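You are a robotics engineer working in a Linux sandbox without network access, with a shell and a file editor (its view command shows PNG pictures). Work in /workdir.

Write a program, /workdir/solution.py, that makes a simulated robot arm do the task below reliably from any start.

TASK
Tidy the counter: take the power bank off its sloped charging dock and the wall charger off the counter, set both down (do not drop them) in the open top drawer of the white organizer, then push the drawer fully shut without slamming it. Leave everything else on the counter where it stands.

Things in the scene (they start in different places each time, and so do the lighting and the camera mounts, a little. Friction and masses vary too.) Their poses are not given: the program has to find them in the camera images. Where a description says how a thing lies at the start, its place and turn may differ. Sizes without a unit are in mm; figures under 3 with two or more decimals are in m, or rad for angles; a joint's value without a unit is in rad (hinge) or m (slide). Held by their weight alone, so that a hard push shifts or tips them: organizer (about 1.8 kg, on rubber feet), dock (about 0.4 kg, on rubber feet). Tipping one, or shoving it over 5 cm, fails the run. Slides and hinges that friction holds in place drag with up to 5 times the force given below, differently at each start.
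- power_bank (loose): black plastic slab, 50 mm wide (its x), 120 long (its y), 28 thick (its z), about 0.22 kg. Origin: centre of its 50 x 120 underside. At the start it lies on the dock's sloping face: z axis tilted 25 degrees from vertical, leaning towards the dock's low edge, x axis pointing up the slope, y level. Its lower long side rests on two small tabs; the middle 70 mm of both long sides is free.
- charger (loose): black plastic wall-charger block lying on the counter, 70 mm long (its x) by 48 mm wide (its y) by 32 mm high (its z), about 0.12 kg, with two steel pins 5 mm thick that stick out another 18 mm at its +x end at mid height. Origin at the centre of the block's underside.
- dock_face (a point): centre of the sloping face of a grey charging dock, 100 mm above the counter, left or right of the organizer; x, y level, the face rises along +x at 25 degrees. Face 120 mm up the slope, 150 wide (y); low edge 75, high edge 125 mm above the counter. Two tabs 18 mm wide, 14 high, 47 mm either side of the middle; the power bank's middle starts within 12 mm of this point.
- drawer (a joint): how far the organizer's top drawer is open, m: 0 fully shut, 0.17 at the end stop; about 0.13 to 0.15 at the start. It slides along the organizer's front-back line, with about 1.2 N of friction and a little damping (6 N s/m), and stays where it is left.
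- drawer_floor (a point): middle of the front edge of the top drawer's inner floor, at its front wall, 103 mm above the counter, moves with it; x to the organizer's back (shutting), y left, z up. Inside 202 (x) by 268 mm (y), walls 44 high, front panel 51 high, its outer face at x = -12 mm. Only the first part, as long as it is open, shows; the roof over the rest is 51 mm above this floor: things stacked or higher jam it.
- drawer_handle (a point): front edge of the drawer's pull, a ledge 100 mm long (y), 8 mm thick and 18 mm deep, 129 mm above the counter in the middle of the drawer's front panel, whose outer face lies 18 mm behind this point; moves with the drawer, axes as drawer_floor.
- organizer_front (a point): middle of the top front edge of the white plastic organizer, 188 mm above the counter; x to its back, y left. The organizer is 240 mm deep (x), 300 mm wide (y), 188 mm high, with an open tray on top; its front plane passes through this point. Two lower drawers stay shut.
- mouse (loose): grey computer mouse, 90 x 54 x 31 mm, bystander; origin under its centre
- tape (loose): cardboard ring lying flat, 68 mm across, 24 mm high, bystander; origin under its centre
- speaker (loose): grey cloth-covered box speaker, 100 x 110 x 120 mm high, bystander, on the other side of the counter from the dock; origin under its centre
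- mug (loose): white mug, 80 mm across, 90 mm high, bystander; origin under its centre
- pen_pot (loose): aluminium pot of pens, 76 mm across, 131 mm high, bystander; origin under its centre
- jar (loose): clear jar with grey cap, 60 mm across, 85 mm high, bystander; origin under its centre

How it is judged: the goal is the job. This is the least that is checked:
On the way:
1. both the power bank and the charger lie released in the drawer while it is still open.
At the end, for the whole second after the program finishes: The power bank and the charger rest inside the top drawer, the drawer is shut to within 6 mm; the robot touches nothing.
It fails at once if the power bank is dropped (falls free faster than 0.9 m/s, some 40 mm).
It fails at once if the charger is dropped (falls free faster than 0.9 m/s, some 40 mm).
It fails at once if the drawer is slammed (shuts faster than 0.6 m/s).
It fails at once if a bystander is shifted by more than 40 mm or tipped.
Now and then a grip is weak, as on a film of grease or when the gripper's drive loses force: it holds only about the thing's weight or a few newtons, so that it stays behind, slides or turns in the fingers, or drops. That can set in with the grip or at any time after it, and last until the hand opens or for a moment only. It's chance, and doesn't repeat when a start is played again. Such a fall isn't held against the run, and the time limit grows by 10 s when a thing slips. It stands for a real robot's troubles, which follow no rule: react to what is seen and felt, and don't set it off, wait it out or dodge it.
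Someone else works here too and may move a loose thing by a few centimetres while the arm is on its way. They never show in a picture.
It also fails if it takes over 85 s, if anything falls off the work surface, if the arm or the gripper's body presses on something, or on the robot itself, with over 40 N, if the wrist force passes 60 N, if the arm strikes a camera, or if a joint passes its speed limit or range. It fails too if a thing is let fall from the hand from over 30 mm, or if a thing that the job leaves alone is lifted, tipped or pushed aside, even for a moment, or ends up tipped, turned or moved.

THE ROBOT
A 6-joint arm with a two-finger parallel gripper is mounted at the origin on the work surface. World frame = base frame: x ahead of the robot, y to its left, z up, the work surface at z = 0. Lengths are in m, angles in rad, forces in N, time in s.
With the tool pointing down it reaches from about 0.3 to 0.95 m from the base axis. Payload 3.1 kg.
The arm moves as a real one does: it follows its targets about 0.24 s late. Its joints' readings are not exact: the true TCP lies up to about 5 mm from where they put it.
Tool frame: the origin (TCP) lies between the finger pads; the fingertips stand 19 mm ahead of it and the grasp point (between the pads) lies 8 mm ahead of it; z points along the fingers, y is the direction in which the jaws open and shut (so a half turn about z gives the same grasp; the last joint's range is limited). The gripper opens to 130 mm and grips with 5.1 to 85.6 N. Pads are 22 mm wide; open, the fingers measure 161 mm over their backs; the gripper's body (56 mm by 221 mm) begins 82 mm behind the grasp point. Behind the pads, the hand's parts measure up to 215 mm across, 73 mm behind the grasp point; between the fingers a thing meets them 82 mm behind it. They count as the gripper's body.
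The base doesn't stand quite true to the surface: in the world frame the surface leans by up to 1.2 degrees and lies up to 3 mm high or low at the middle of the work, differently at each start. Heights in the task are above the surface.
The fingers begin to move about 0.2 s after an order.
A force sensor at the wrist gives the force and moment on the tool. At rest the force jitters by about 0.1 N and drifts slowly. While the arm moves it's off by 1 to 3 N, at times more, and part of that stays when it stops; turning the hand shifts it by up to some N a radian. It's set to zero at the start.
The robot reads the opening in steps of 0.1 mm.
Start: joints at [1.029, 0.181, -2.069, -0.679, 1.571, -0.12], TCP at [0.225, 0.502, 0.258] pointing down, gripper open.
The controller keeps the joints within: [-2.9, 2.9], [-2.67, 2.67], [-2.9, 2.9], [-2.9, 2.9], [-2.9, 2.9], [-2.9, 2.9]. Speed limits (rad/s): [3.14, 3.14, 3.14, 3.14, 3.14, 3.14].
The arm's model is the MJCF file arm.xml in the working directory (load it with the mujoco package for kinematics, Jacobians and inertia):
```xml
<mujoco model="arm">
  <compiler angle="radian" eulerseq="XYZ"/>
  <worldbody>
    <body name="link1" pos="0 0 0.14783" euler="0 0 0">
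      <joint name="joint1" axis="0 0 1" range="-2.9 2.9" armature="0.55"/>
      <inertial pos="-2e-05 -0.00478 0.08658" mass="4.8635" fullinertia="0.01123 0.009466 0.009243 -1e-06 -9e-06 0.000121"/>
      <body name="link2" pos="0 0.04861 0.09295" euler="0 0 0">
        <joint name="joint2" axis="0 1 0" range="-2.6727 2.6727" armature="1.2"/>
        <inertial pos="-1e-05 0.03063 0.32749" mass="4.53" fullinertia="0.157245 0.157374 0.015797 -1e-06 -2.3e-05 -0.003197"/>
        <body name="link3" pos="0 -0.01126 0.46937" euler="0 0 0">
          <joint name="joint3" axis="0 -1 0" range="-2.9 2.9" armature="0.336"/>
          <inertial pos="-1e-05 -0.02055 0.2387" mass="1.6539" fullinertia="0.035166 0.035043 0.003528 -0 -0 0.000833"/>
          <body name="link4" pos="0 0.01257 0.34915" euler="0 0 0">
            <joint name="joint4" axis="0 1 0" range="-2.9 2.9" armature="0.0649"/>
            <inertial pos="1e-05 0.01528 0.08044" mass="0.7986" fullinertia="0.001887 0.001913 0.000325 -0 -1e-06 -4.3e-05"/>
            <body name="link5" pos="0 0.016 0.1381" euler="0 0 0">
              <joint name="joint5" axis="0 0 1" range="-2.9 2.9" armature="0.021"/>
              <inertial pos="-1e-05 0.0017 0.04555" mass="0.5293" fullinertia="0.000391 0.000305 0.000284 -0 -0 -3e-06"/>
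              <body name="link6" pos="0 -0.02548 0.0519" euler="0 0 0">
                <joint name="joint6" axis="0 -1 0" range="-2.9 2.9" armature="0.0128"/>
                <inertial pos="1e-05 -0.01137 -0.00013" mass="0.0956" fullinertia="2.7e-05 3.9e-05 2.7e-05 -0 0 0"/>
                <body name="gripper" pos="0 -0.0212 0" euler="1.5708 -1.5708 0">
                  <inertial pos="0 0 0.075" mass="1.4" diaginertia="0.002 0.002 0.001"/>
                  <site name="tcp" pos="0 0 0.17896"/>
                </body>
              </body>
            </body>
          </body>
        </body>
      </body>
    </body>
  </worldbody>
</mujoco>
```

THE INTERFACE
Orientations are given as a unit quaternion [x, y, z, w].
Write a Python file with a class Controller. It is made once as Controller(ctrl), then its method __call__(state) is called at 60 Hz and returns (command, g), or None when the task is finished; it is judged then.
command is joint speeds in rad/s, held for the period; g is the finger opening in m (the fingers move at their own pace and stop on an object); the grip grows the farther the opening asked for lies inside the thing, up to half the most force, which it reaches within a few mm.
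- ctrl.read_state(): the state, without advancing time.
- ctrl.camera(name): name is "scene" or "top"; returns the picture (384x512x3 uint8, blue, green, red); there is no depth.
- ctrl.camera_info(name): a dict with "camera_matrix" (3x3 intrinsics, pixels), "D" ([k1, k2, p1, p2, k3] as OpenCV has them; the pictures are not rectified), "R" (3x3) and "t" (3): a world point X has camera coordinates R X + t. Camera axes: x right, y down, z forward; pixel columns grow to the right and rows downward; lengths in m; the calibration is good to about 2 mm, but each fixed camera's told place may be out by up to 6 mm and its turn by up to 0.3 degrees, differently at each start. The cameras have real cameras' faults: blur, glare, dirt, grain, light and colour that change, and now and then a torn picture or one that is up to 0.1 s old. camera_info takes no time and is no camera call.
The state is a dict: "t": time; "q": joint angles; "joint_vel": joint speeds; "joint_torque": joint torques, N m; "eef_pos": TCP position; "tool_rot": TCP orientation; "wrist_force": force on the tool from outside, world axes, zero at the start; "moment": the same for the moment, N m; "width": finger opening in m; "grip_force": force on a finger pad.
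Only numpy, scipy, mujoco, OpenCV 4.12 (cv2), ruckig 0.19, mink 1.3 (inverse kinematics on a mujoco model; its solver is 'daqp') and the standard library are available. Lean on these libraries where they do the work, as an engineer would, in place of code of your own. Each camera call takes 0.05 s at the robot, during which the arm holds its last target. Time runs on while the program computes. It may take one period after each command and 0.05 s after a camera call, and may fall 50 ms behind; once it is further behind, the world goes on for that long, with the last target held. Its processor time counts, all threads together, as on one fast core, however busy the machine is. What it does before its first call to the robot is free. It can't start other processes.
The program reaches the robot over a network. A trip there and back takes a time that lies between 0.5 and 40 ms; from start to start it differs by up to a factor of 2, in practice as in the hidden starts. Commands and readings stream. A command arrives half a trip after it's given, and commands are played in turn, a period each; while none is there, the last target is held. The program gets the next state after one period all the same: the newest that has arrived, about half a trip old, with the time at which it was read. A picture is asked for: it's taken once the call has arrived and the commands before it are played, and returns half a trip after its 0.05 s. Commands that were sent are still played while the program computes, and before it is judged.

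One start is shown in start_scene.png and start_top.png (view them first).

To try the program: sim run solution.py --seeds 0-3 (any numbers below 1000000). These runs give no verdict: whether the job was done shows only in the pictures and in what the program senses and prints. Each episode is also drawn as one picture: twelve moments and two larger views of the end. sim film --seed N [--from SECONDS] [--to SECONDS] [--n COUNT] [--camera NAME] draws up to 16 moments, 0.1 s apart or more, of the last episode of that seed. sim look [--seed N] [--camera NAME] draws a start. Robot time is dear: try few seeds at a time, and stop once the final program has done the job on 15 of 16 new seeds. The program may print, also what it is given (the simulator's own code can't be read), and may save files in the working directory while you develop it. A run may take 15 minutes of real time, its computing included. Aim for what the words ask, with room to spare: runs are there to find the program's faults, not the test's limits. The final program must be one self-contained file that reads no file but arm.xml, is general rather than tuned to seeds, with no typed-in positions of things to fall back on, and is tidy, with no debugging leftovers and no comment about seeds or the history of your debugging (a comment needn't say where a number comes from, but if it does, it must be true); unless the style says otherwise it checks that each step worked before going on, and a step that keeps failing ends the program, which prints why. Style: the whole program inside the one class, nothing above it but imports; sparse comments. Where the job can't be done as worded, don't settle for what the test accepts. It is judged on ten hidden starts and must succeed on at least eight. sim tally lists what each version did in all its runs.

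View /workdir/start_scene.png

View /workdir/start_top.png

```bash
cd /workdir; ls -la; sim --help; sim run --help; sim look --help; sim film --help; nproc; python -V; cat arm.xml | head -5
```

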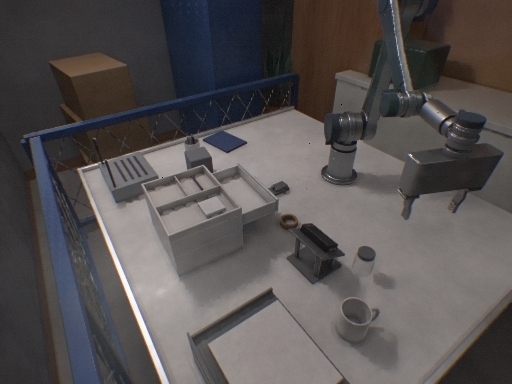

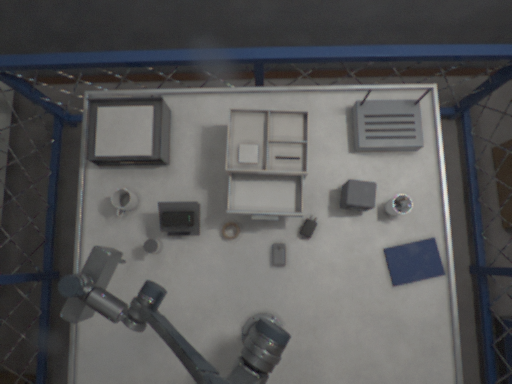

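```text
total 528
drwxr-xr-x  3 agent agent   4096 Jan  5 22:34 .
drwxr-xr-x 23 root  root    4096 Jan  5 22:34 ..
-rw-r--r--  1 agent agent   2080 Jan  1  1970 arm.xml
drwxr-xr-x  2 agent agent   4096 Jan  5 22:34 pics
-rw-r--r--  1 agent agent 264062 Jan  1  1970 start_scene.png
-rw-r--r--  1 agent agent 254617 Jan  1  1970 start_top.png
usage: sim [-h] {run,look,film,tally} ...

positional arguments:
  {run,look,film,tally}

options:
  -h, --help            show this help message and exit
usage: sim run [-h] [--seeds SEEDS] [--film] program

positional arguments:
  program

options:
  -h, --help     show this help message and exit
  --seeds SEEDS
  --film
usage: sim look [-h] [--seed SEED] [--camera CAMERA]

options:
  -h, --help       show this help message and exit
  --seed SEED
  --camera CAMERA
usage: sim film [-h] [--seed SEED] [--from START] [--to STOP] [--n N]
                [--camera CAMERA]

options:
  -h, --help       show this help message and exit
  --seed SEED
  --from START
  --to STOP
  --n N
  --camera CAMERA
4
Python 3.13.15
<mujoco model="arm">
  <compiler angle="radian" eulerseq="XYZ"/>
  <worldbody>
    <body name="link1" pos="0 0 0.14783" euler="0 0 0">
      <joint name="joint1" axis="0 0 1" range="-2.9 2.9" armature="0.55"/>
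```

```bash
cd /workdir; mkdir -p data; cat > grab.py <<'E'
import numpy as np, pickle, os, time
class Controller:
    def __init__(s, ctrl):
        s.c=ctrl
    def __call__(s, st):
        d={'state':st}
        for n in ('top','scene'):
            d[n+'_info']=s.c.camera_info(n)
            d[n]=[s.c.camera(n) for i in range(6)]
        k=len(os.listdir('data'))
        fn='data/g_%d.pkl'%time.time_ns()
        pickle.dump(d,open(fn,'wb'))
        print(fn)
        if k==0: print(st, d['top_info'], d['scene_info'], s.c.read_state()['t'])
        return None
E
time sim run grab.py --seeds 0-3; ls data pics
```

```text
seed 0: ran (1.92 s)
  peaks (forces smoothed over 0.04 s; joint_speed as a share of its limit): {'wrist_N': 0.02, 'joint_speed': 0.0}
  printed:
    data/g_1799188492646265003.pkl
seed 1: ran (1.93 s)
  peaks (forces smoothed over 0.04 s; joint_speed as a share of its limit): {'wrist_N': 0.02, 'joint_speed': 0.0}
  printed:
    data/g_1799188492743580027.pkl
seed 2: ran (1.92 s)
  peaks (forces smoothed over 0.04 s; joint_speed as a share of its limit): {'wrist_N': 0.03, 'joint_speed': 0.0}
  printed:
    data/g_1799188492564156588.pkl
seed 3: ran (1.93 s)
  peaks (forces smoothed over 0.04 s; joint_speed as a share of its limit): {'wrist_N': 0.38, 'joint_speed': 0.0}
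  printed:
    data/g_1799188492536320390.pkl
    {'t': 0.0, 'q': array([ 1.02738505,  0.18485251, -2.07347134, -0.67682476,  1.56808634,
           -0.1201735 ]), 'joint_vel': array([-6.47174814e-04,  2.50173512e-03, -2.11869976e-03,  2.23339082e-03,
            5.66984770e-05, -1.89172012e-04]), 'joint_torque': array([ 3.70843393e-01, -2.21181620e+01,  1.43925060e+01, -4.32380713e+00,
            1.83683248e-01, -3.34522491e-03]), 'eef_pos': array([0.22521084, 0.49912633, 0.25291329]), 'tool_rot': array([ 0.83983882,  0.54280778, -0.00421642,  0.00356296]), 'wrist_force': array([0., 0., 0.]), 'moment': array([-0.00822832,  0.00128878,  0.00627265]), 'grip_force': 0.0, 'width': 0.130356} {'camera_matrix': array([[370.49066667,   0.        , 255.66533333],
           [  0.        , 370.33066667, 195.948     ],
           [  0.        ,   0.        ,   1.        ]]), 'D': array([-7.390e-03, -5.318e-02, -5.800e-04,  2.000e-05,  3.621e-02]), 'R': array([[ 0.02342426, -0.99966942, -0.01060004],
           [-0.98995011, -0.02171478, -0.13973996],
           [ 0.13946358,  0.01376682, -0.9901315 ]]), 't': array([0.01571298, 0.49957459, 1.42859163])} {'camera_matrix': array([[304.408,   0.   , 250.172],
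           [  0.   , 304.104, 190.58 ],
           [  0.   ,   0.   ,   1.   ]]), 'D': array([0., 0., 0., 0., 0.]), 'R': array([[-0.8428586 ,  0.53776119, -0.02005725],
           [ 0.36034822,  0.5363245 , -0.76322028],
           [-0.39967305, -0.65051437, -0.645827  ]]), 't': array([ 0.42798916, -0.09762127,  1.4150012 ])} 0.6333
4 run
data:
g_1799188492536320390.pkl
g_1799188492564156588.pkl
g_1799188492646265003.pkl
g_1799188492743580027.pkl

pics:

real	0m7.464s
user	0m0.026s
sys	0m0.008s
```

```bash
cd /workdir; sim run grab.py --seeds 4-23 > grab.log; cat > ren.py <<'E'
import re,os,sys
t=open(sys.argv[1]).read()
for m in re.finditer(r'seed (\d+):.*?(data/g_\d+\.pkl)',t,re.S):
    os.rename(m.group(2),'data/s%s.pkl'%m.group(1))
E
python ren.py grab.log
cd data; mv g_*646265003.pkl s0.pkl; mv g_*743580027.pkl s1.pkl; mv g_*564156588.pkl s2.pkl; mv g_*536320390.pkl s3.pkl; cd ..; ls data
cat > mont.py <<'E'
import pickle,cv2,numpy as np
for n in('top','scene'):
  for b in range(2):
    ims=[]
    for s in range(12*b,12*b+12):
        d=pickle.load(open(f'data/s{s}.pkl','rb'))
        im=np.median(d[n],0).astype(np.uint8)
        cv2.putText(im,str(s),(5,20),0,.7,(0,255,255),2)
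        ims.append(im)
        i=d[n+'_info']; print(n,s,(-i['R'].T@i['t']).round(3))
    cv2.imwrite(f'pics/m_{n}{b}.png',np.vstack([np.hstack(ims[i:i+3]) for i in range(0,12,3)]))
E
python mont.py
```

View /workdir/pics/m_top0.png

View /workdir/pics/m_scene0.png

View /workdir/pics/m_top1.png

```text
s0.pkl
s1.pkl
s10.pkl
s11.pkl
s12.pkl
s13.pkl
s14.pkl
s15.pkl
s16.pkl
s17.pkl
s18.pkl
s19.pkl
s2.pkl
s20.pkl
s21.pkl
s22.pkl
s23.pkl
s3.pkl
s4.pkl
s5.pkl
s6.pkl
s7.pkl
s8.pkl
s9.pkl
top 0 [ 0.318 -0.012  1.466]
top 1 [0.324 0.017 1.488]
top 2 [0.305 0.011 1.491]
top 3 [0.295 0.007 1.484]
top 4 [0.319 0.008 1.491]
top 5 [3.110e-01 1.000e-03 1.474e+00]
top 6 [ 0.359 -0.005  1.482]
top 7 [ 0.284 -0.018  1.467]
top 8 [0.341 0.026 1.482]
top 9 [0.33  0.025 1.491]
top 10 [ 0.357 -0.004  1.497]
top 11 [0.295 0.017 1.491]
top 12 [0.299 0.038 1.475]
top 13 [0.352 0.004 1.493]
top 14 [0.318 0.026 1.48 ]
top 15 [ 0.302 -0.004  1.486]
top 16 [0.314 0.006 1.489]
top 17 [0.332 0.004 1.475]
top 18 [ 0.296 -0.007  1.485]
top 19 [ 0.316 -0.008  1.483]
top 20 [0.315 0.051 1.489]
top 21 [0.358 0.045 1.479]
top 22 [0.316 0.011 1.462]
top 23 [0.312 0.034 1.498]
scene 0 [0.96  0.747 0.86 ]
scene 1 [0.976 0.734 0.804]
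scene 2 [0.975 0.753 0.846]
scene 3 [0.961 0.743 0.848]
scene 4 [0.985 0.775 0.831]
scene 5 [0.966 0.729 0.848]
scene 6 [0.974 0.746 0.841]
scene 7 [0.944 0.728 0.829]
scene 8 [0.997 0.757 0.806]
scene 9 [0.978 0.77  0.81 ]
scene 10 [0.974 0.755 0.835]
scene 11 [0.948 0.779 0.831]
scene 12 [0.954 0.771 0.846]
scene 13 [0.994 0.752 0.837]
scene 14 [0.971 0.753 0.828]
scene 15 [0.959 0.719 0.831]
scene 16 [0.987 0.76  0.818]
scene 17 [0.969 0.728 0.849]
scene 18 [0.958 0.757 0.829]
scene 19 [0.978 0.741 0.838]
scene 20 [0.962 0.752 0.848]
scene 21 [0.976 0.745 0.837]
scene 22 [0.979 0.778 0.834]
scene 23 [0.959 0.769 0.826]
```

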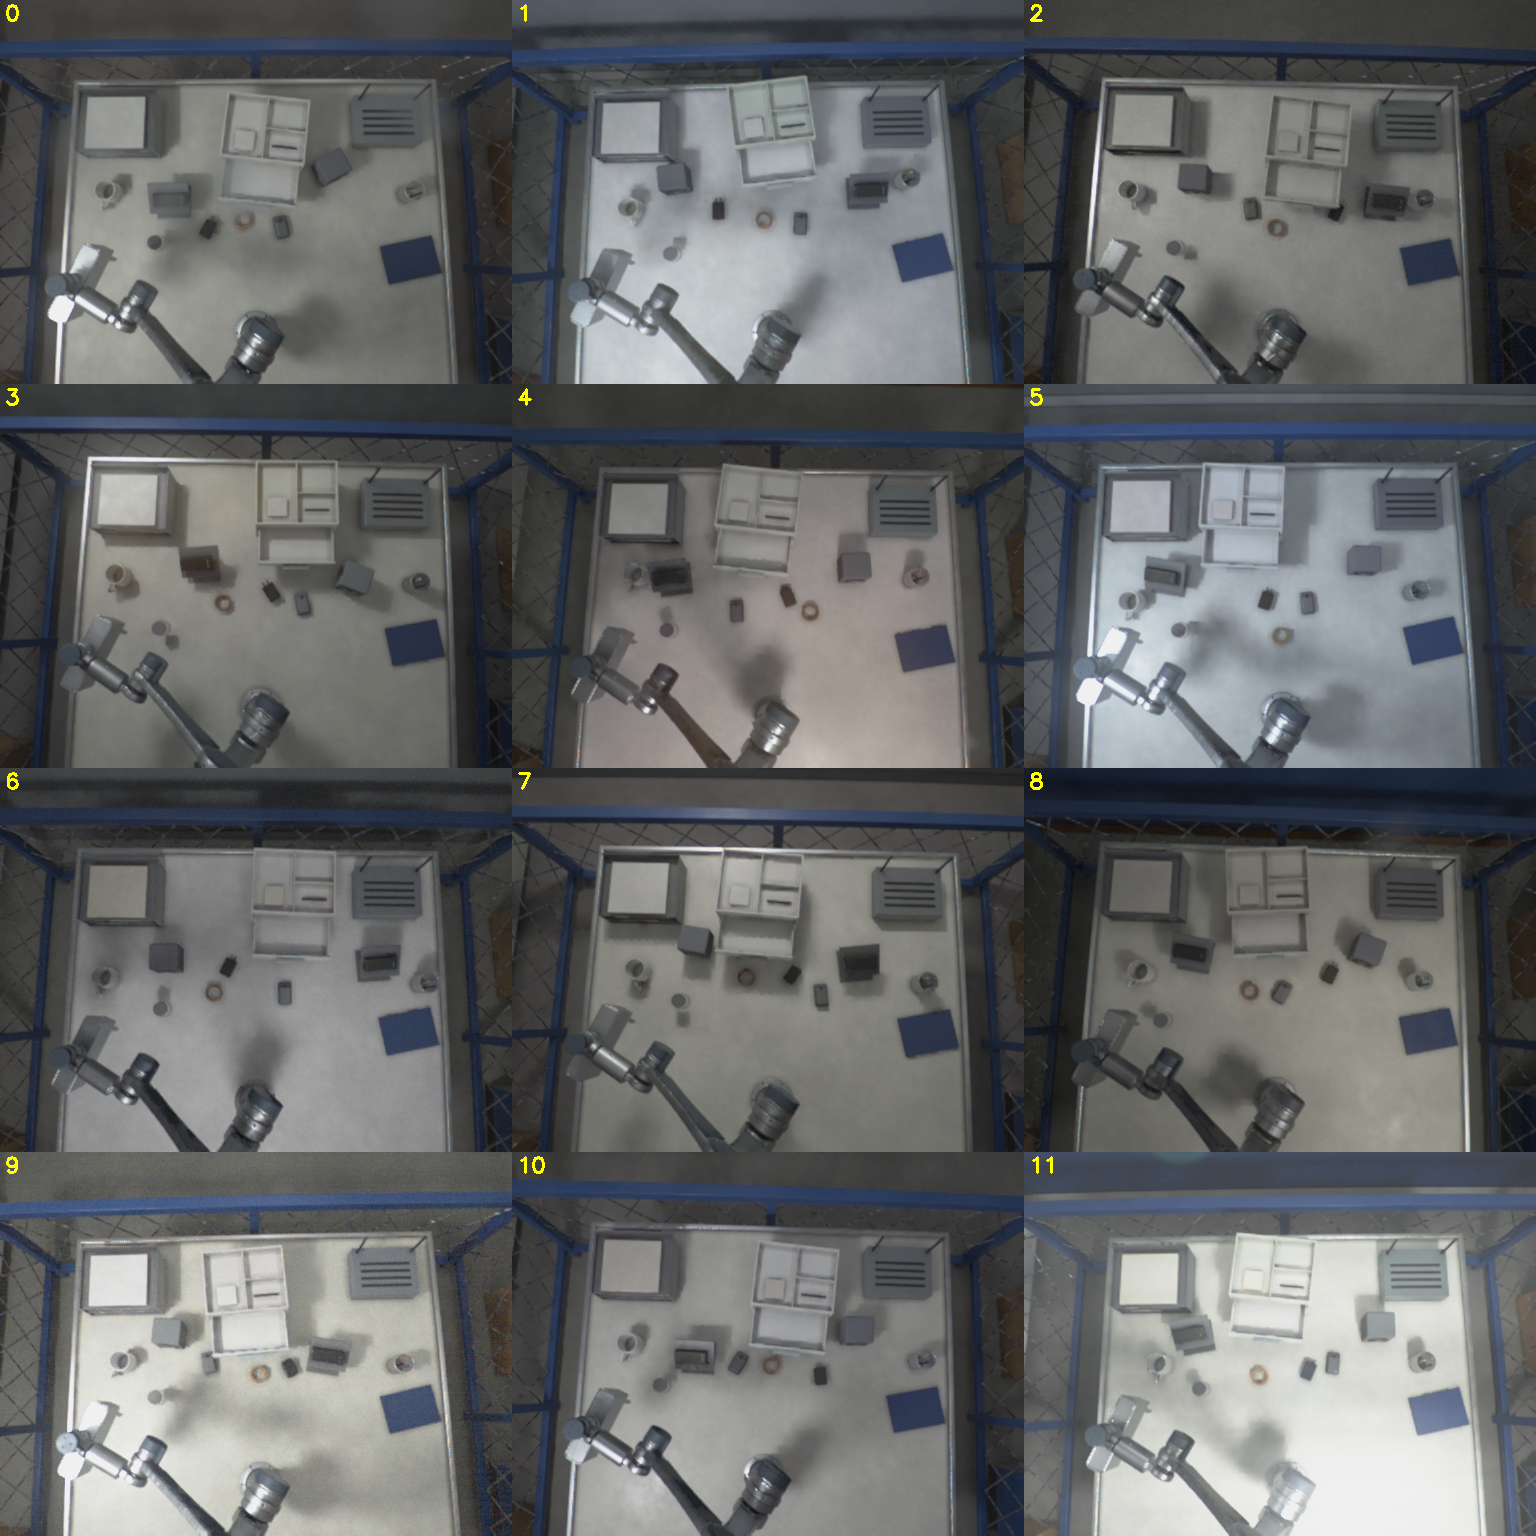

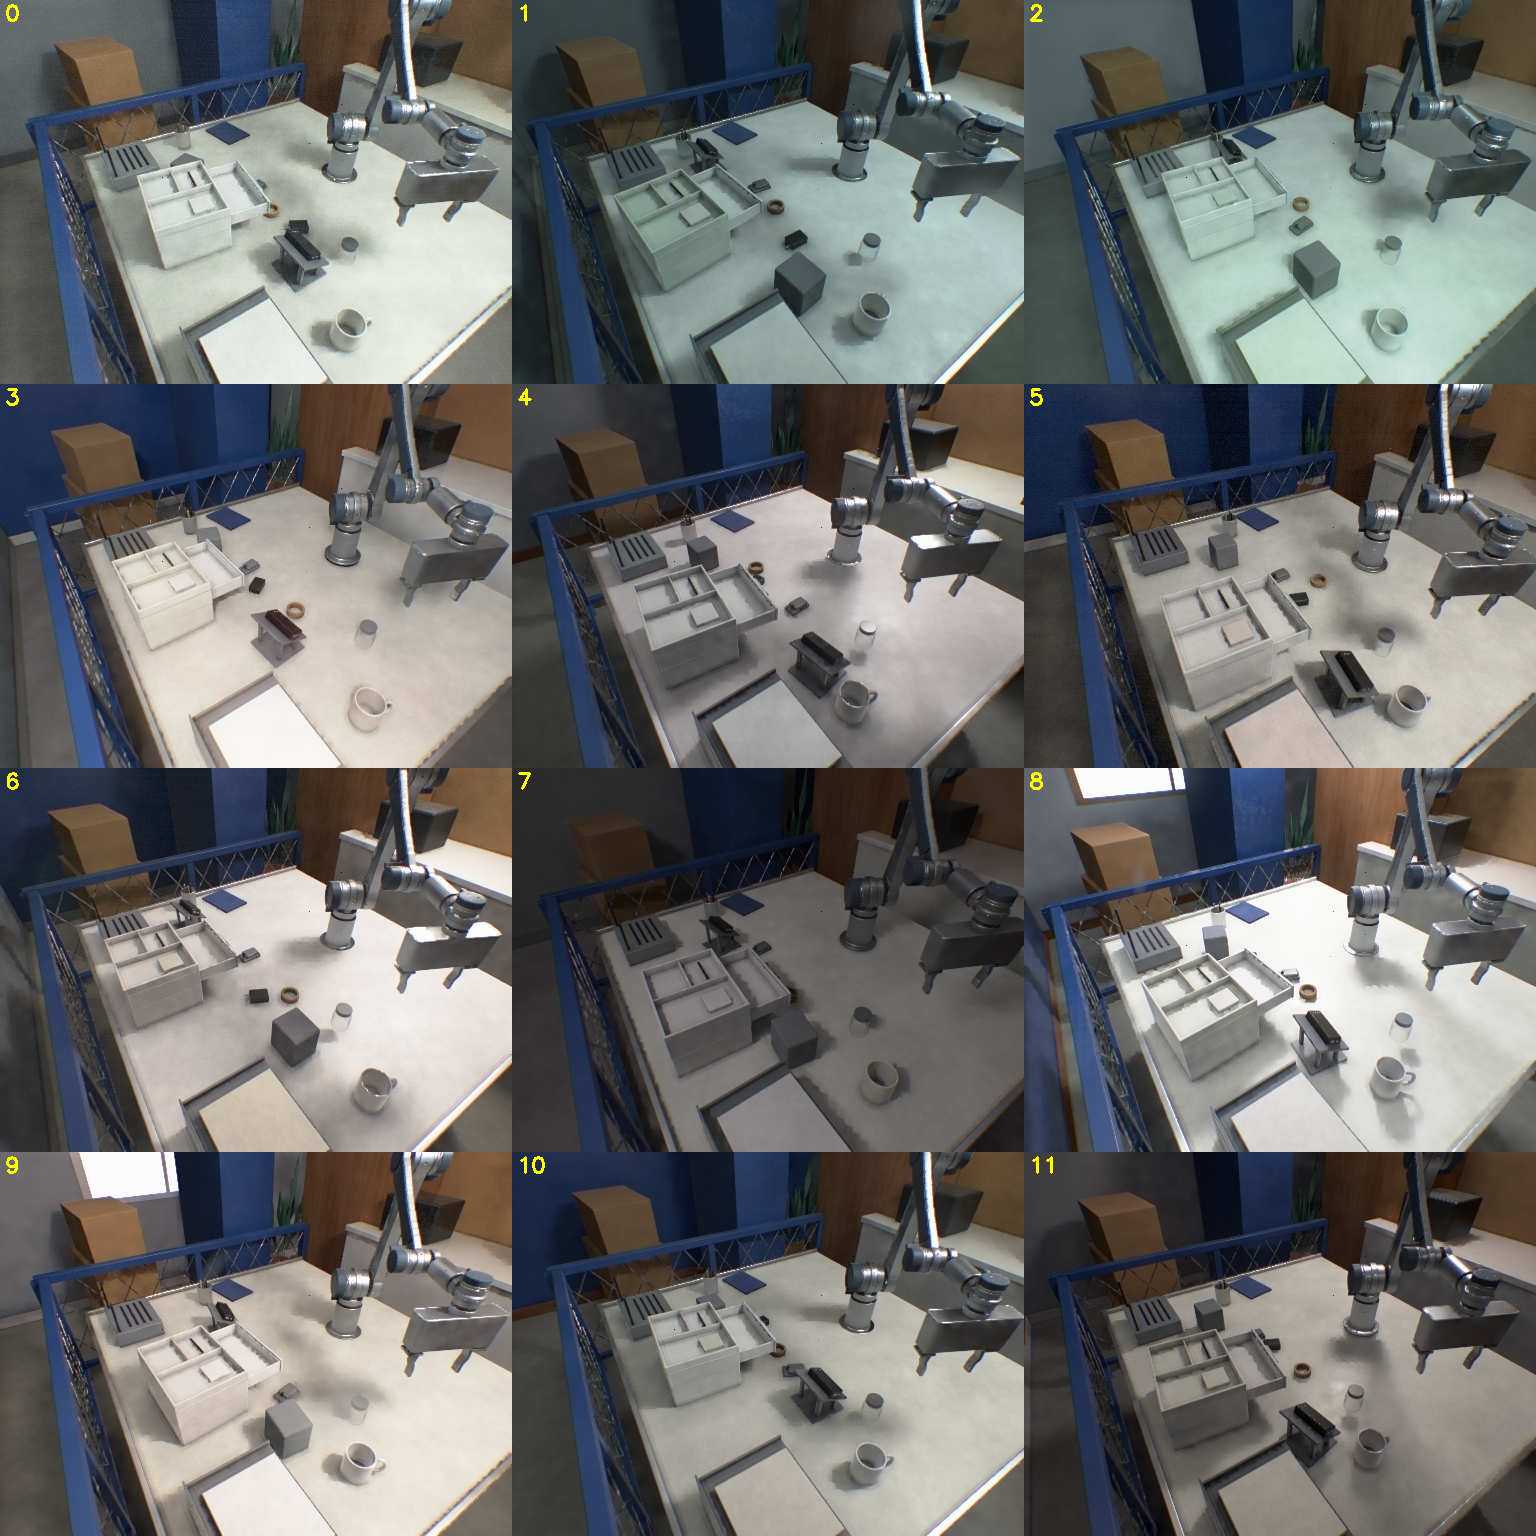

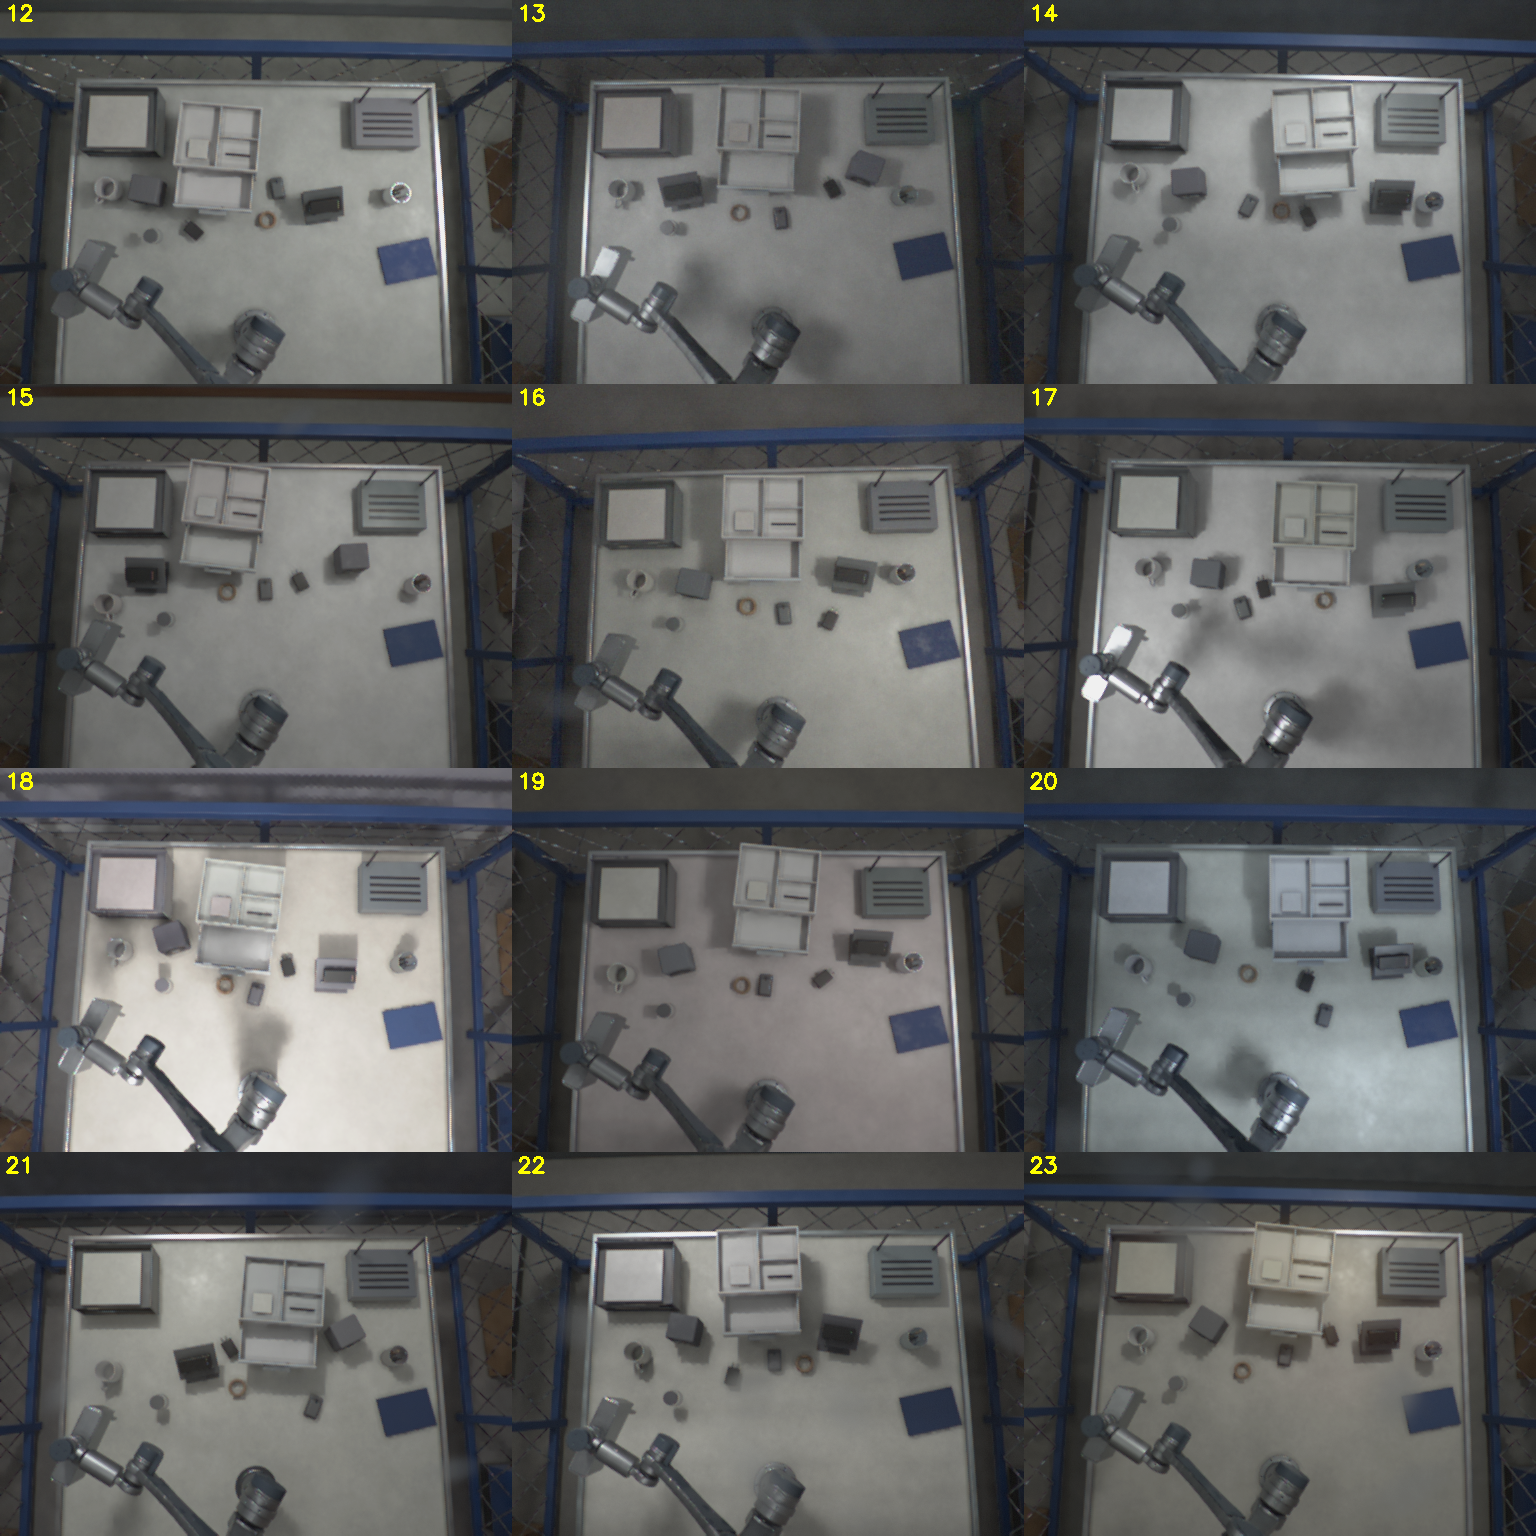

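```bash
cd /workdir; cat > util.py <<'E'
import pickle,cv2,numpy as np
def load(s):
    d=pickle.load(open(f'data/s{s}.pkl','rb'))
    return d
def proj(i,P):
    P=np.asarray(P,float)
    return cv2.projectPoints(P.reshape(-1,3),cv2.Rodrigues(i['R'])[0],i['t'],i['camera_matrix'],i['D'])[0].reshape(P.shape[:-1]+(2,))
def rect(im,i,z,x0=.25,x1=.95,y0=-.6,y1=.6,r=.0015):
    X,Y=np.meshgrid(np.arange(x1,x0,-r),np.arange(y1,y0,-r),indexing='ij')
    uv=proj(i,np.stack([X,Y,X*0+z],-1)).astype(np.float32)
    return cv2.remap(im,uv[...,0],uv[...,1],cv2.INTER_CUBIC)
E
cat > z.py <<'E'
from util import *
import sys
ims=[]
for s in [0,2,11,14,20,23,18,22]:
    d=load(s); im=np.mean(d['top'],0).astype(np.float32)
    r=rect(im,d['top_info'],.03,.25,.9,-.58,.58,.0013)
    r=np.clip(r*230/np.percentile(r,98),0,255).astype(np.uint8)
    cv2.putText(r,str(s),(5,20),0,.7,(0,255,255),2);ims.append(r)
cv2.imwrite('pics/z.png',np.vstack([np.hstack(ims[i:i+2]) for i in range(0,8,2)]))
d=load(5); im=np.mean(d['scene'],0).astype(np.uint8)
cv2.imwrite('pics/z2.png',cv2.resize(im[110:350,120:512],None,fx=4.5,fy=4.5,interpolation=cv2.INTER_CUBIC))
for s in range(8):
    d=load(s); print([ (np.std(d[n],0).mean().round(1), [round(x.mean(),1) for x in d[n]]) for n in ('top','scene')])
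E
python z.py | sed 's/np.float64//g'
```

View /workdir/pics/z.png

View /workdir/pics/z2.png

```text
[((0.9), [(94.0), (94.5), (94.4), (94.5), (94.5), (94.3)]), ((9.0), [(131.9), (130.8), (129.5), (132.0), (133.1), (132.0)])]
[((0.9), [(111.0), (111.2), (111.2), (111.2), (111.2), (111.0)]), ((2.5), [(95.7), (97.4), (95.6), (95.4), (96.5), (97.0)])]
[((3.1), [(84.8), (84.7), (84.5), (85.0), (84.5), (84.7)]), ((2.1), [(111.6), (112.4), (111.7), (112.5), (113.2), (112.0)])]
[((1.3), [(87.1), (87.6), (86.1), (87.1), (86.6), (86.7)]), ((2.3), [(121.9), (124.5), (122.7), (124.6), (123.7), (124.2)])]
[((2.7), [(92.1), (92.0), (91.7), (92.3), (91.8), (92.2)]), ((4.1), [(98.4), (97.6), (98.5), (96.8), (98.1), (96.3)])]
[((0.9), [(114.5), (113.7), (114.1), (114.8), (114.1), (114.1)]), ((4.7), [(100.7), (99.9), (100.3), (98.8), (99.0), (101.9)])]
[((3.7), [(92.2), (91.5), (93.0), (92.1), (92.6), (91.9)]), ((2.7), [(120.5), (120.7), (123.4), (120.4), (120.5), (120.0)])]
[((1.0), [(90.3), (90.1), (90.5), (90.1), (90.4), (90.1)]), ((1.5), [(65.4), (65.5), (64.7), (65.5), (65.0), (63.2)])]
```

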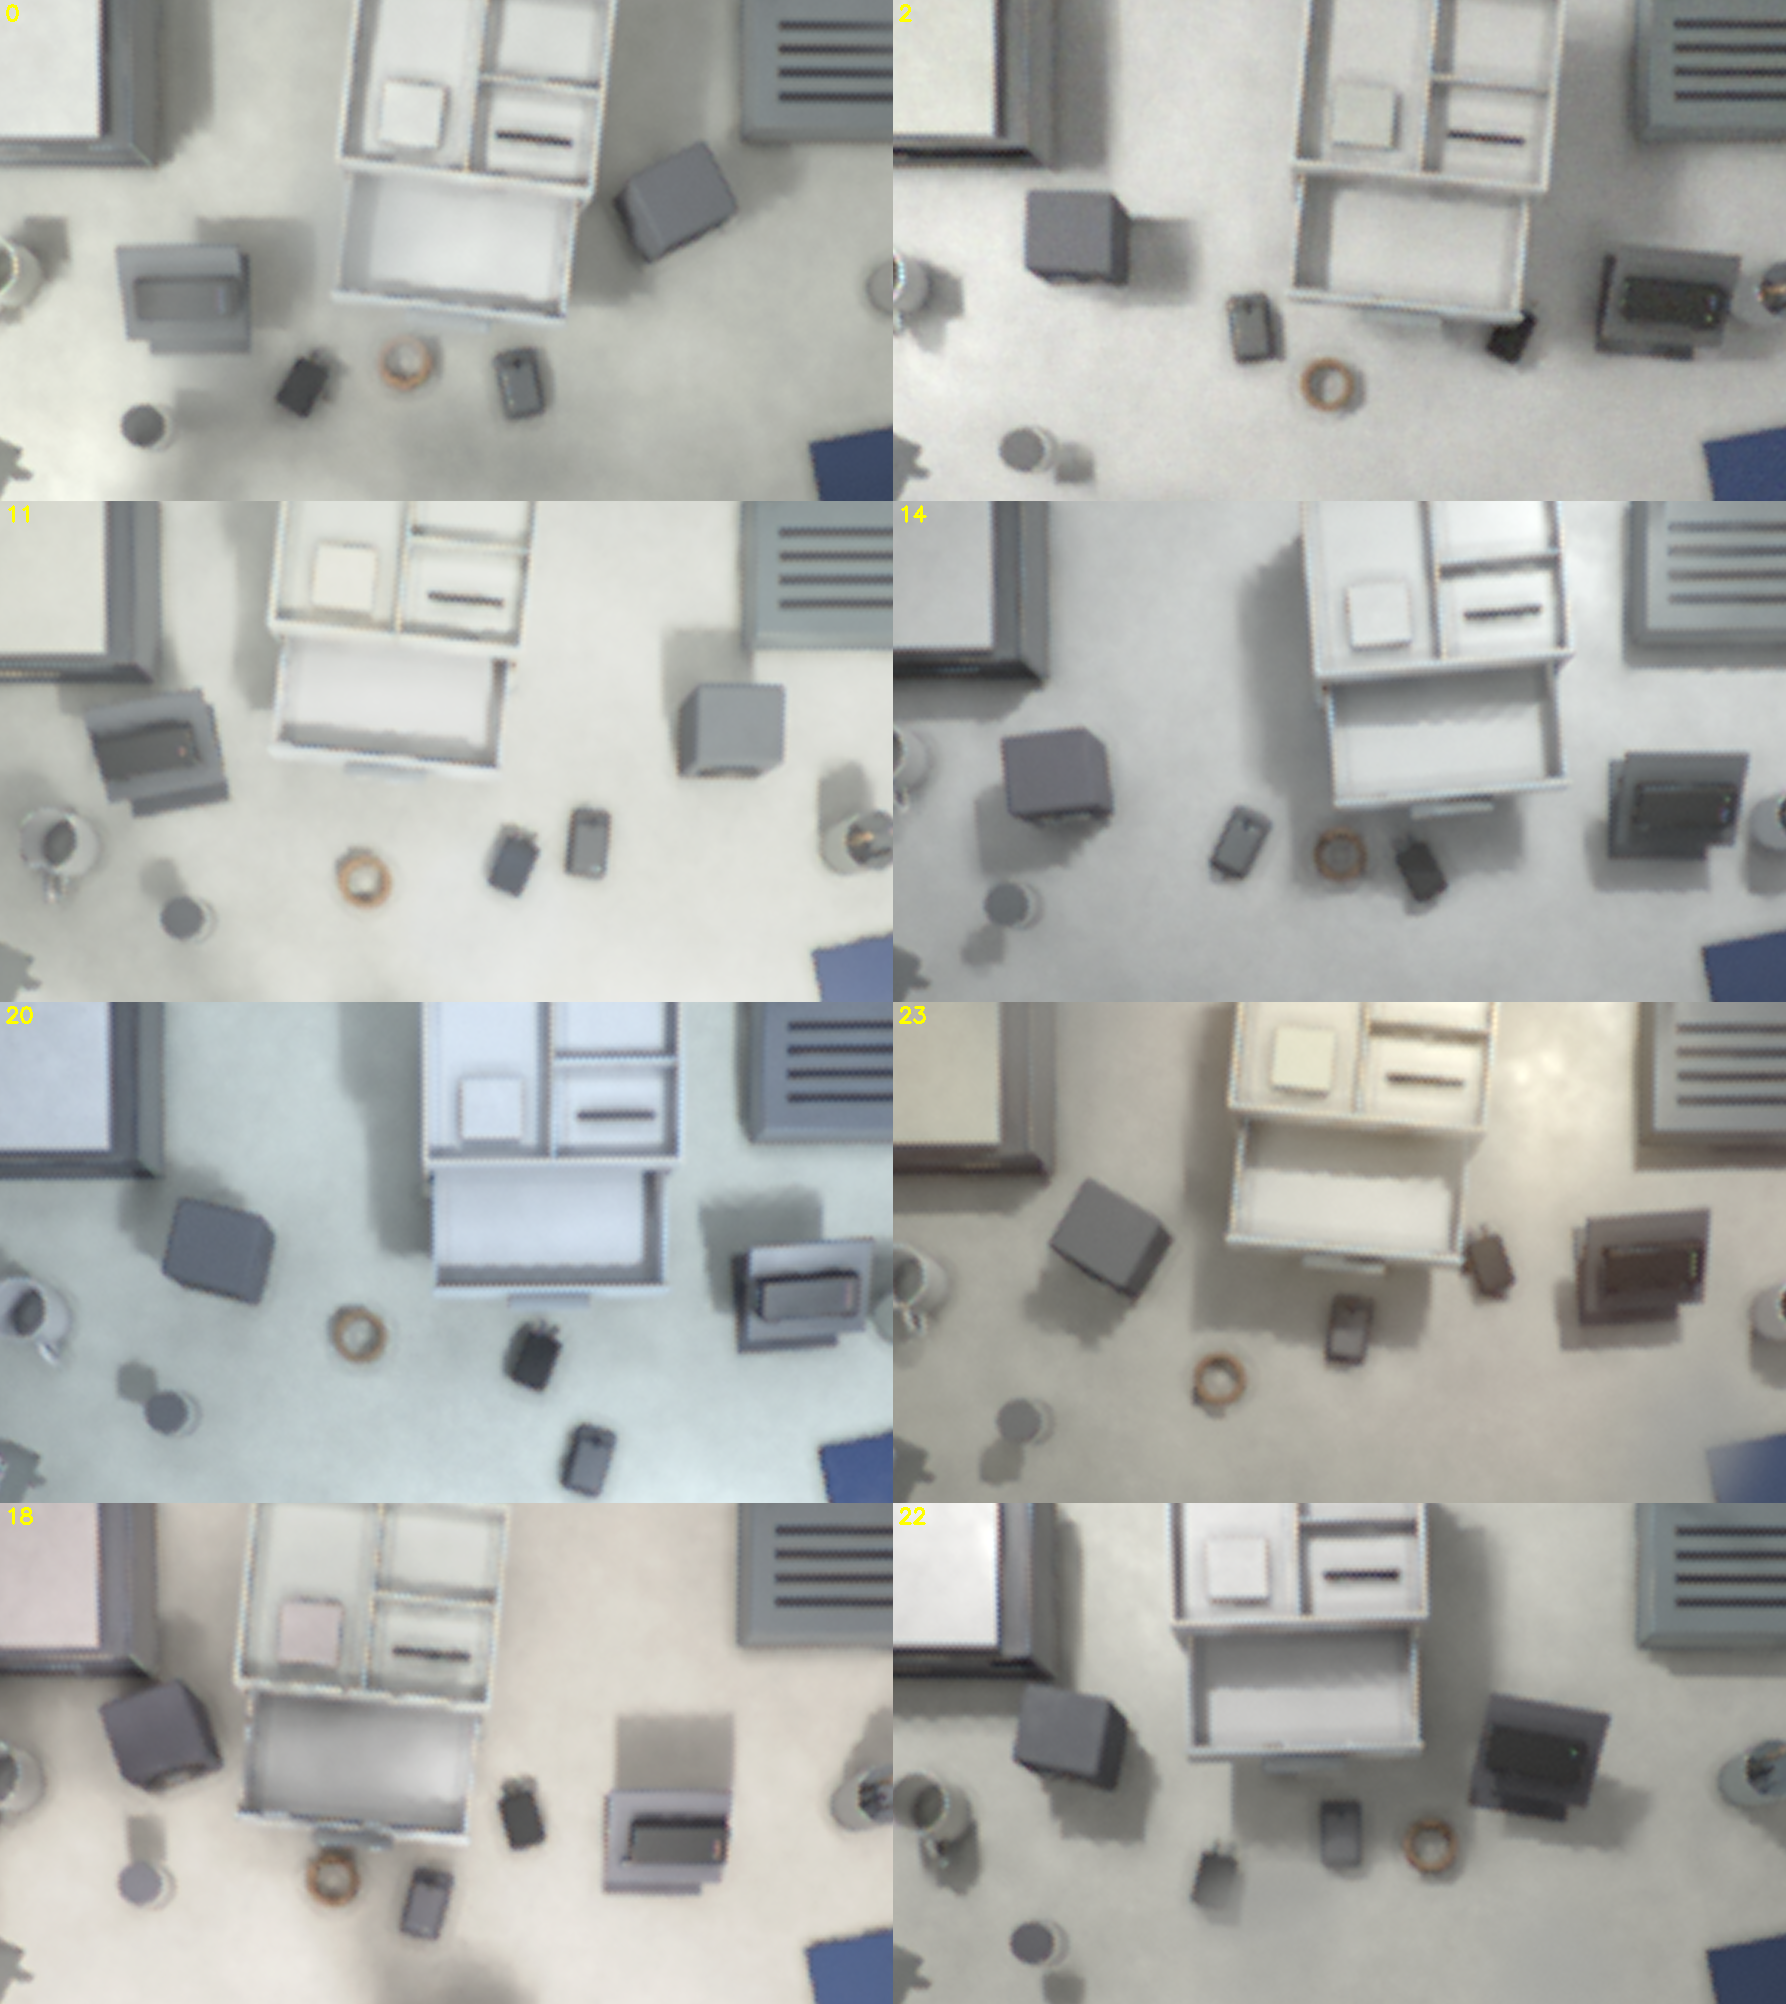

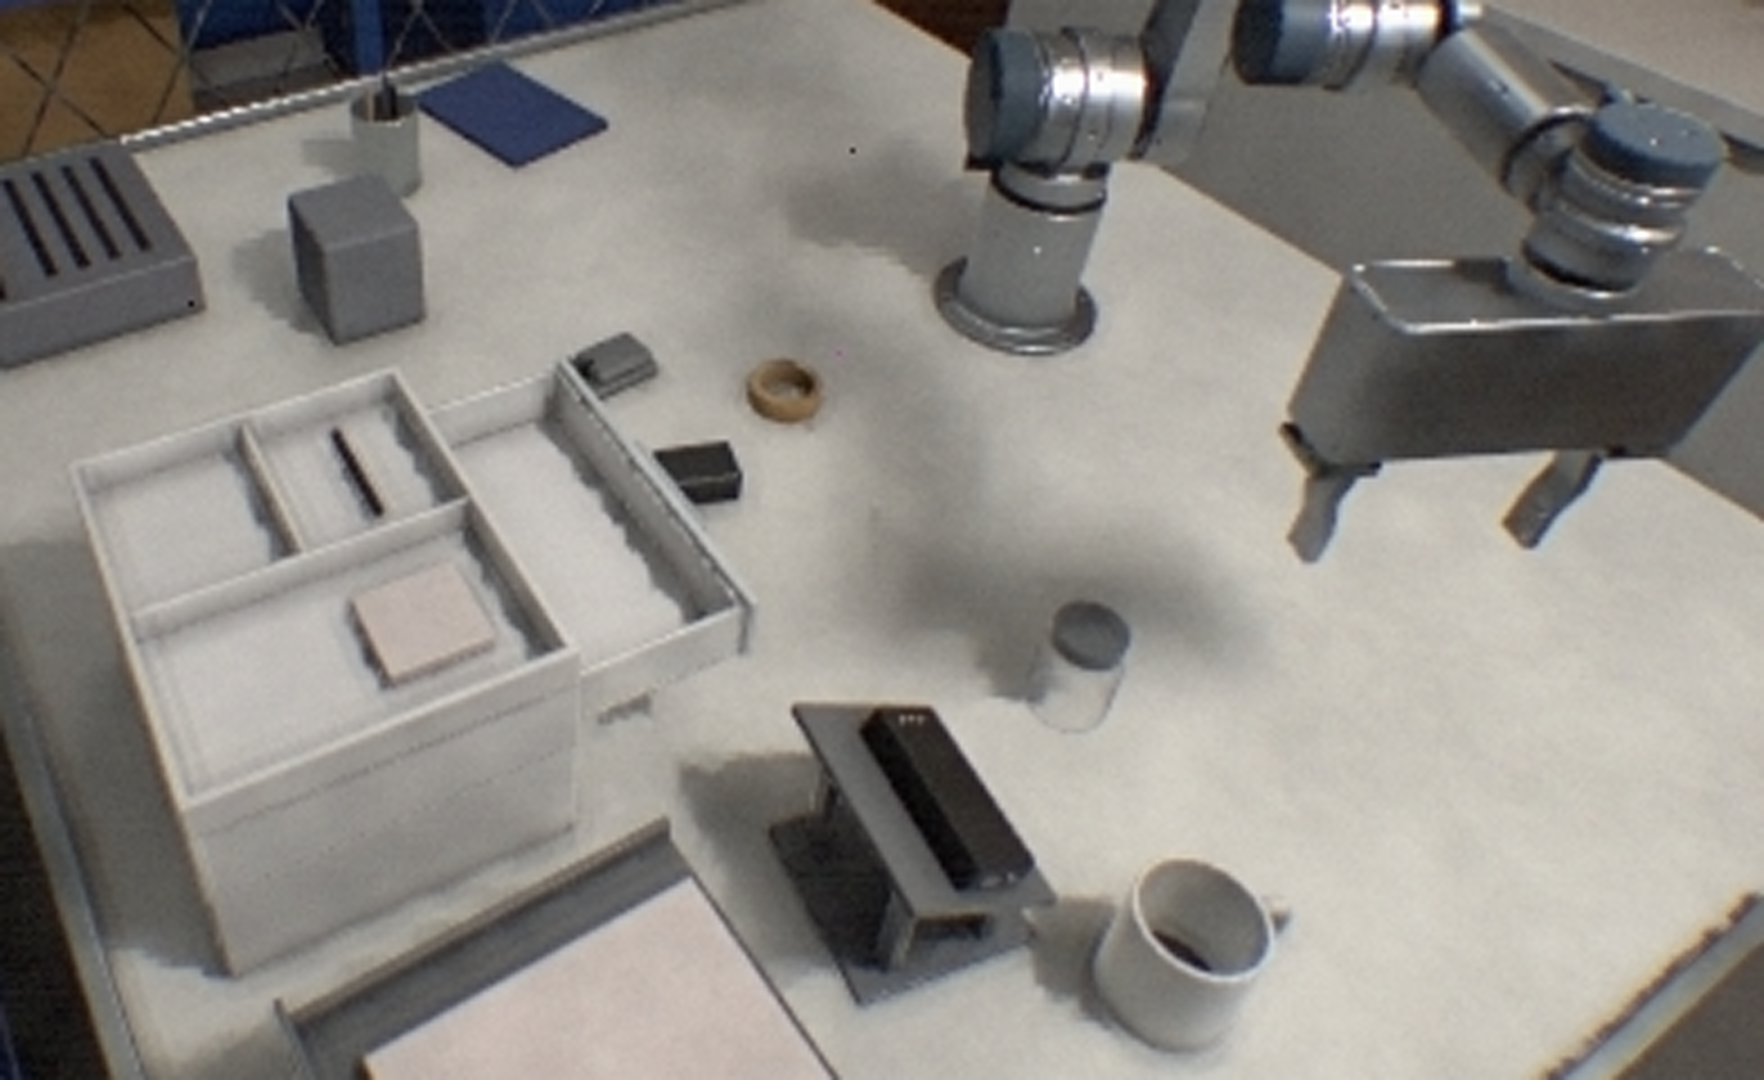

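```bash
cd /workdir; cat > probe.py <<'E'
import numpy as np, pickle, os, time, mujoco
from scipy.spatial.transform import Rotation as Ro
class Controller:
    def __init__(s, ctrl):
        s.c=ctrl; s.m=mujoco.MjModel.from_xml_path('arm.xml'); s.d=mujoco.MjData(s.m)
        s.g=.13; s.log=[]; s.shots=[]; s.gen=s.run(); s.q=None; s.tag=''
    def fk(s,q):
        s.d.qpos[:]=q; mujoco.mj_kinematics(s.m,s.d); mujoco.mj_comPos(s.m,s.d)
        return s.d.site_xpos[0].copy(), s.d.site_xmat[0].reshape(3,3).copy()
    def ik(s,p,R,q):
        q=q.copy(); J=np.zeros((6,6))
        for i in range(100):
            a,B=s.fk(q); e=np.r_[p-a,Ro.from_matrix(R@B.T).as_rotvec()]
            if abs(e).max()<1e-6: break
            mujoco.mj_jacSite(s.m,s.d,J[:3],J[3:],0)
            dq=np.linalg.solve(J.T@J+1e-5*np.eye(6),J.T@e); q+=dq/max(1,abs(dq).max()/.2)
        return q
    def R(s,yaw): return Ro.from_euler('xz',[np.pi,yaw]).as_matrix()
    def go(s,p,R,T):
        q0=s.q.copy(); q1=s.ik(np.array(p),R,q0); n=int(T*60)
        for i in range(1,n+1):
            u=i/n; yield q0+(q1-q0)*u**3*(10-15*u+6*u*u)
    def wait(s,T):
        for i in range(int(T*60)): yield s.q
    def shot(s):
        d={'state':s.st}
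        for n in ('top','scene'):
            d[n+'_info']=s.c.camera_info(n); d[n]=[s.c.camera(n) for i in range(3)]
        s.shots.append(d)
    def run(s):
        yield from s.wait(.3)
        s.shot()
        for p,y,T in [((.62,.5,.42),2.2,1.5),((.62,.5,.42),.63,1.3),((.45,.3,.22),1.57,1.3),((.4,.15,.2),0,1.5),((.56,0,.2),1.57,1.3),((.42,-.25,.2),0,1.3),((.25,-.3,.2),-.5,1)]:
            yield from s.go(p,s.R(y),T); yield from s.wait(.7); s.shot()
        s.tag='down'
        yield from s.go((.25,-.3,.04),s.R(-.5),1.2); yield from s.wait(.6)
        for v in (.02,.01):
            f0=s.st['wrist_force'].copy(); p,R=s.fk(s.q); s.tag='touch'
            while s.st['wrist_force'][2]-f0[2]<3 and p[2]>-.01:
                p[2]-=v/60; yield s.ik(p,R,s.q)
            s.tag='hold'
            yield from s.wait(.6)
            s.tag='up'
            yield from s.go(p+[0,0,.015],R,.4); yield from s.wait(.5)
        s.tag='close'; s.g=0; yield from s.wait(2)
        s.tag='open'; s.g=.08; yield from s.wait(1.2)
        fn='data/g_%d.pkl'%time.time_ns(); pickle.dump(dict(log=s.log,shots=s.shots),open(fn,'wb')); print(fn)
    def __call__(s, st):
        s.st=st
        if s.q is None: s.q=st['q'].copy()
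        s.log.append((s.tag,s.q.copy(),s.fk(s.q)[0],st))
        q=next(s.gen,None)
        if q is None: return None
        v=(q-s.q)*60; s.q=q.copy()
        return v,s.g
E
sim run probe.py --seeds 0-2 | tee p.log; sed -i 's#data/s%s.pkl.%m.group(1)#data/%s%s.pkl'"'"'%(sys.argv[2],m.group(1))#' ren.py; python ren.py p.log p; ls data pics; python -c "import matplotlib"
```

```text
seed 0: ran (28.82 s)
  peaks (forces smoothed over 0.04 s; joint_speed as a share of its limit): {'wrist_N': 46.81, 'joint_speed': 0.8}
  printed:
    data/g_1799188684469810730.pkl
seed 1: ran (28.65 s, 0.05 s of it while the program computed)
  peaks (forces smoothed over 0.04 s; joint_speed as a share of its limit): {'wrist_N': 40.04, 'joint_speed': 0.8}
  printed:
    data/g_1799188683908054543.pkl
seed 2: ran (29.13 s, 0.05 s of it while the program computed)
  peaks (forces smoothed over 0.04 s; joint_speed as a share of its limit): {'wrist_N': 47.58, 'joint_speed': 0.8}
  printed:
    data/g_1799188683778467561.pkl
seed 0 drawn, picture: /workdir/pics/film_27_0.png
seed 1 drawn, picture: /workdir/pics/film_27_1.png
seed 2 drawn, picture: /workdir/pics/film_27_2.png
3 run
data:
p0.pkl
p1.pkl
p2.pkl
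s0.pkl
s1.pkl
s10.pkl
s11.pkl
s12.pkl
s13.pkl
s14.pkl
s15.pkl
s16.pkl
s17.pkl
s18.pkl
s19.pkl
s2.pkl
s20.pkl
s21.pkl
s22.pkl
s23.pkl
s3.pkl
s4.pkl
s5.pkl
s6.pkl
s7.pkl
s8.pkl
s9.pkl

pics:
film_27_0.png
film_27_1.png
film_27_2.png
m_scene0.png
m_scene1.png
m_top0.png
m_top1.png
z.png
z2.png
Traceback (most recent call last):
  File "<string>", line 1, in <module>
    import matplotlib
ModuleNotFoundError: No module named 'matplotlib'
```

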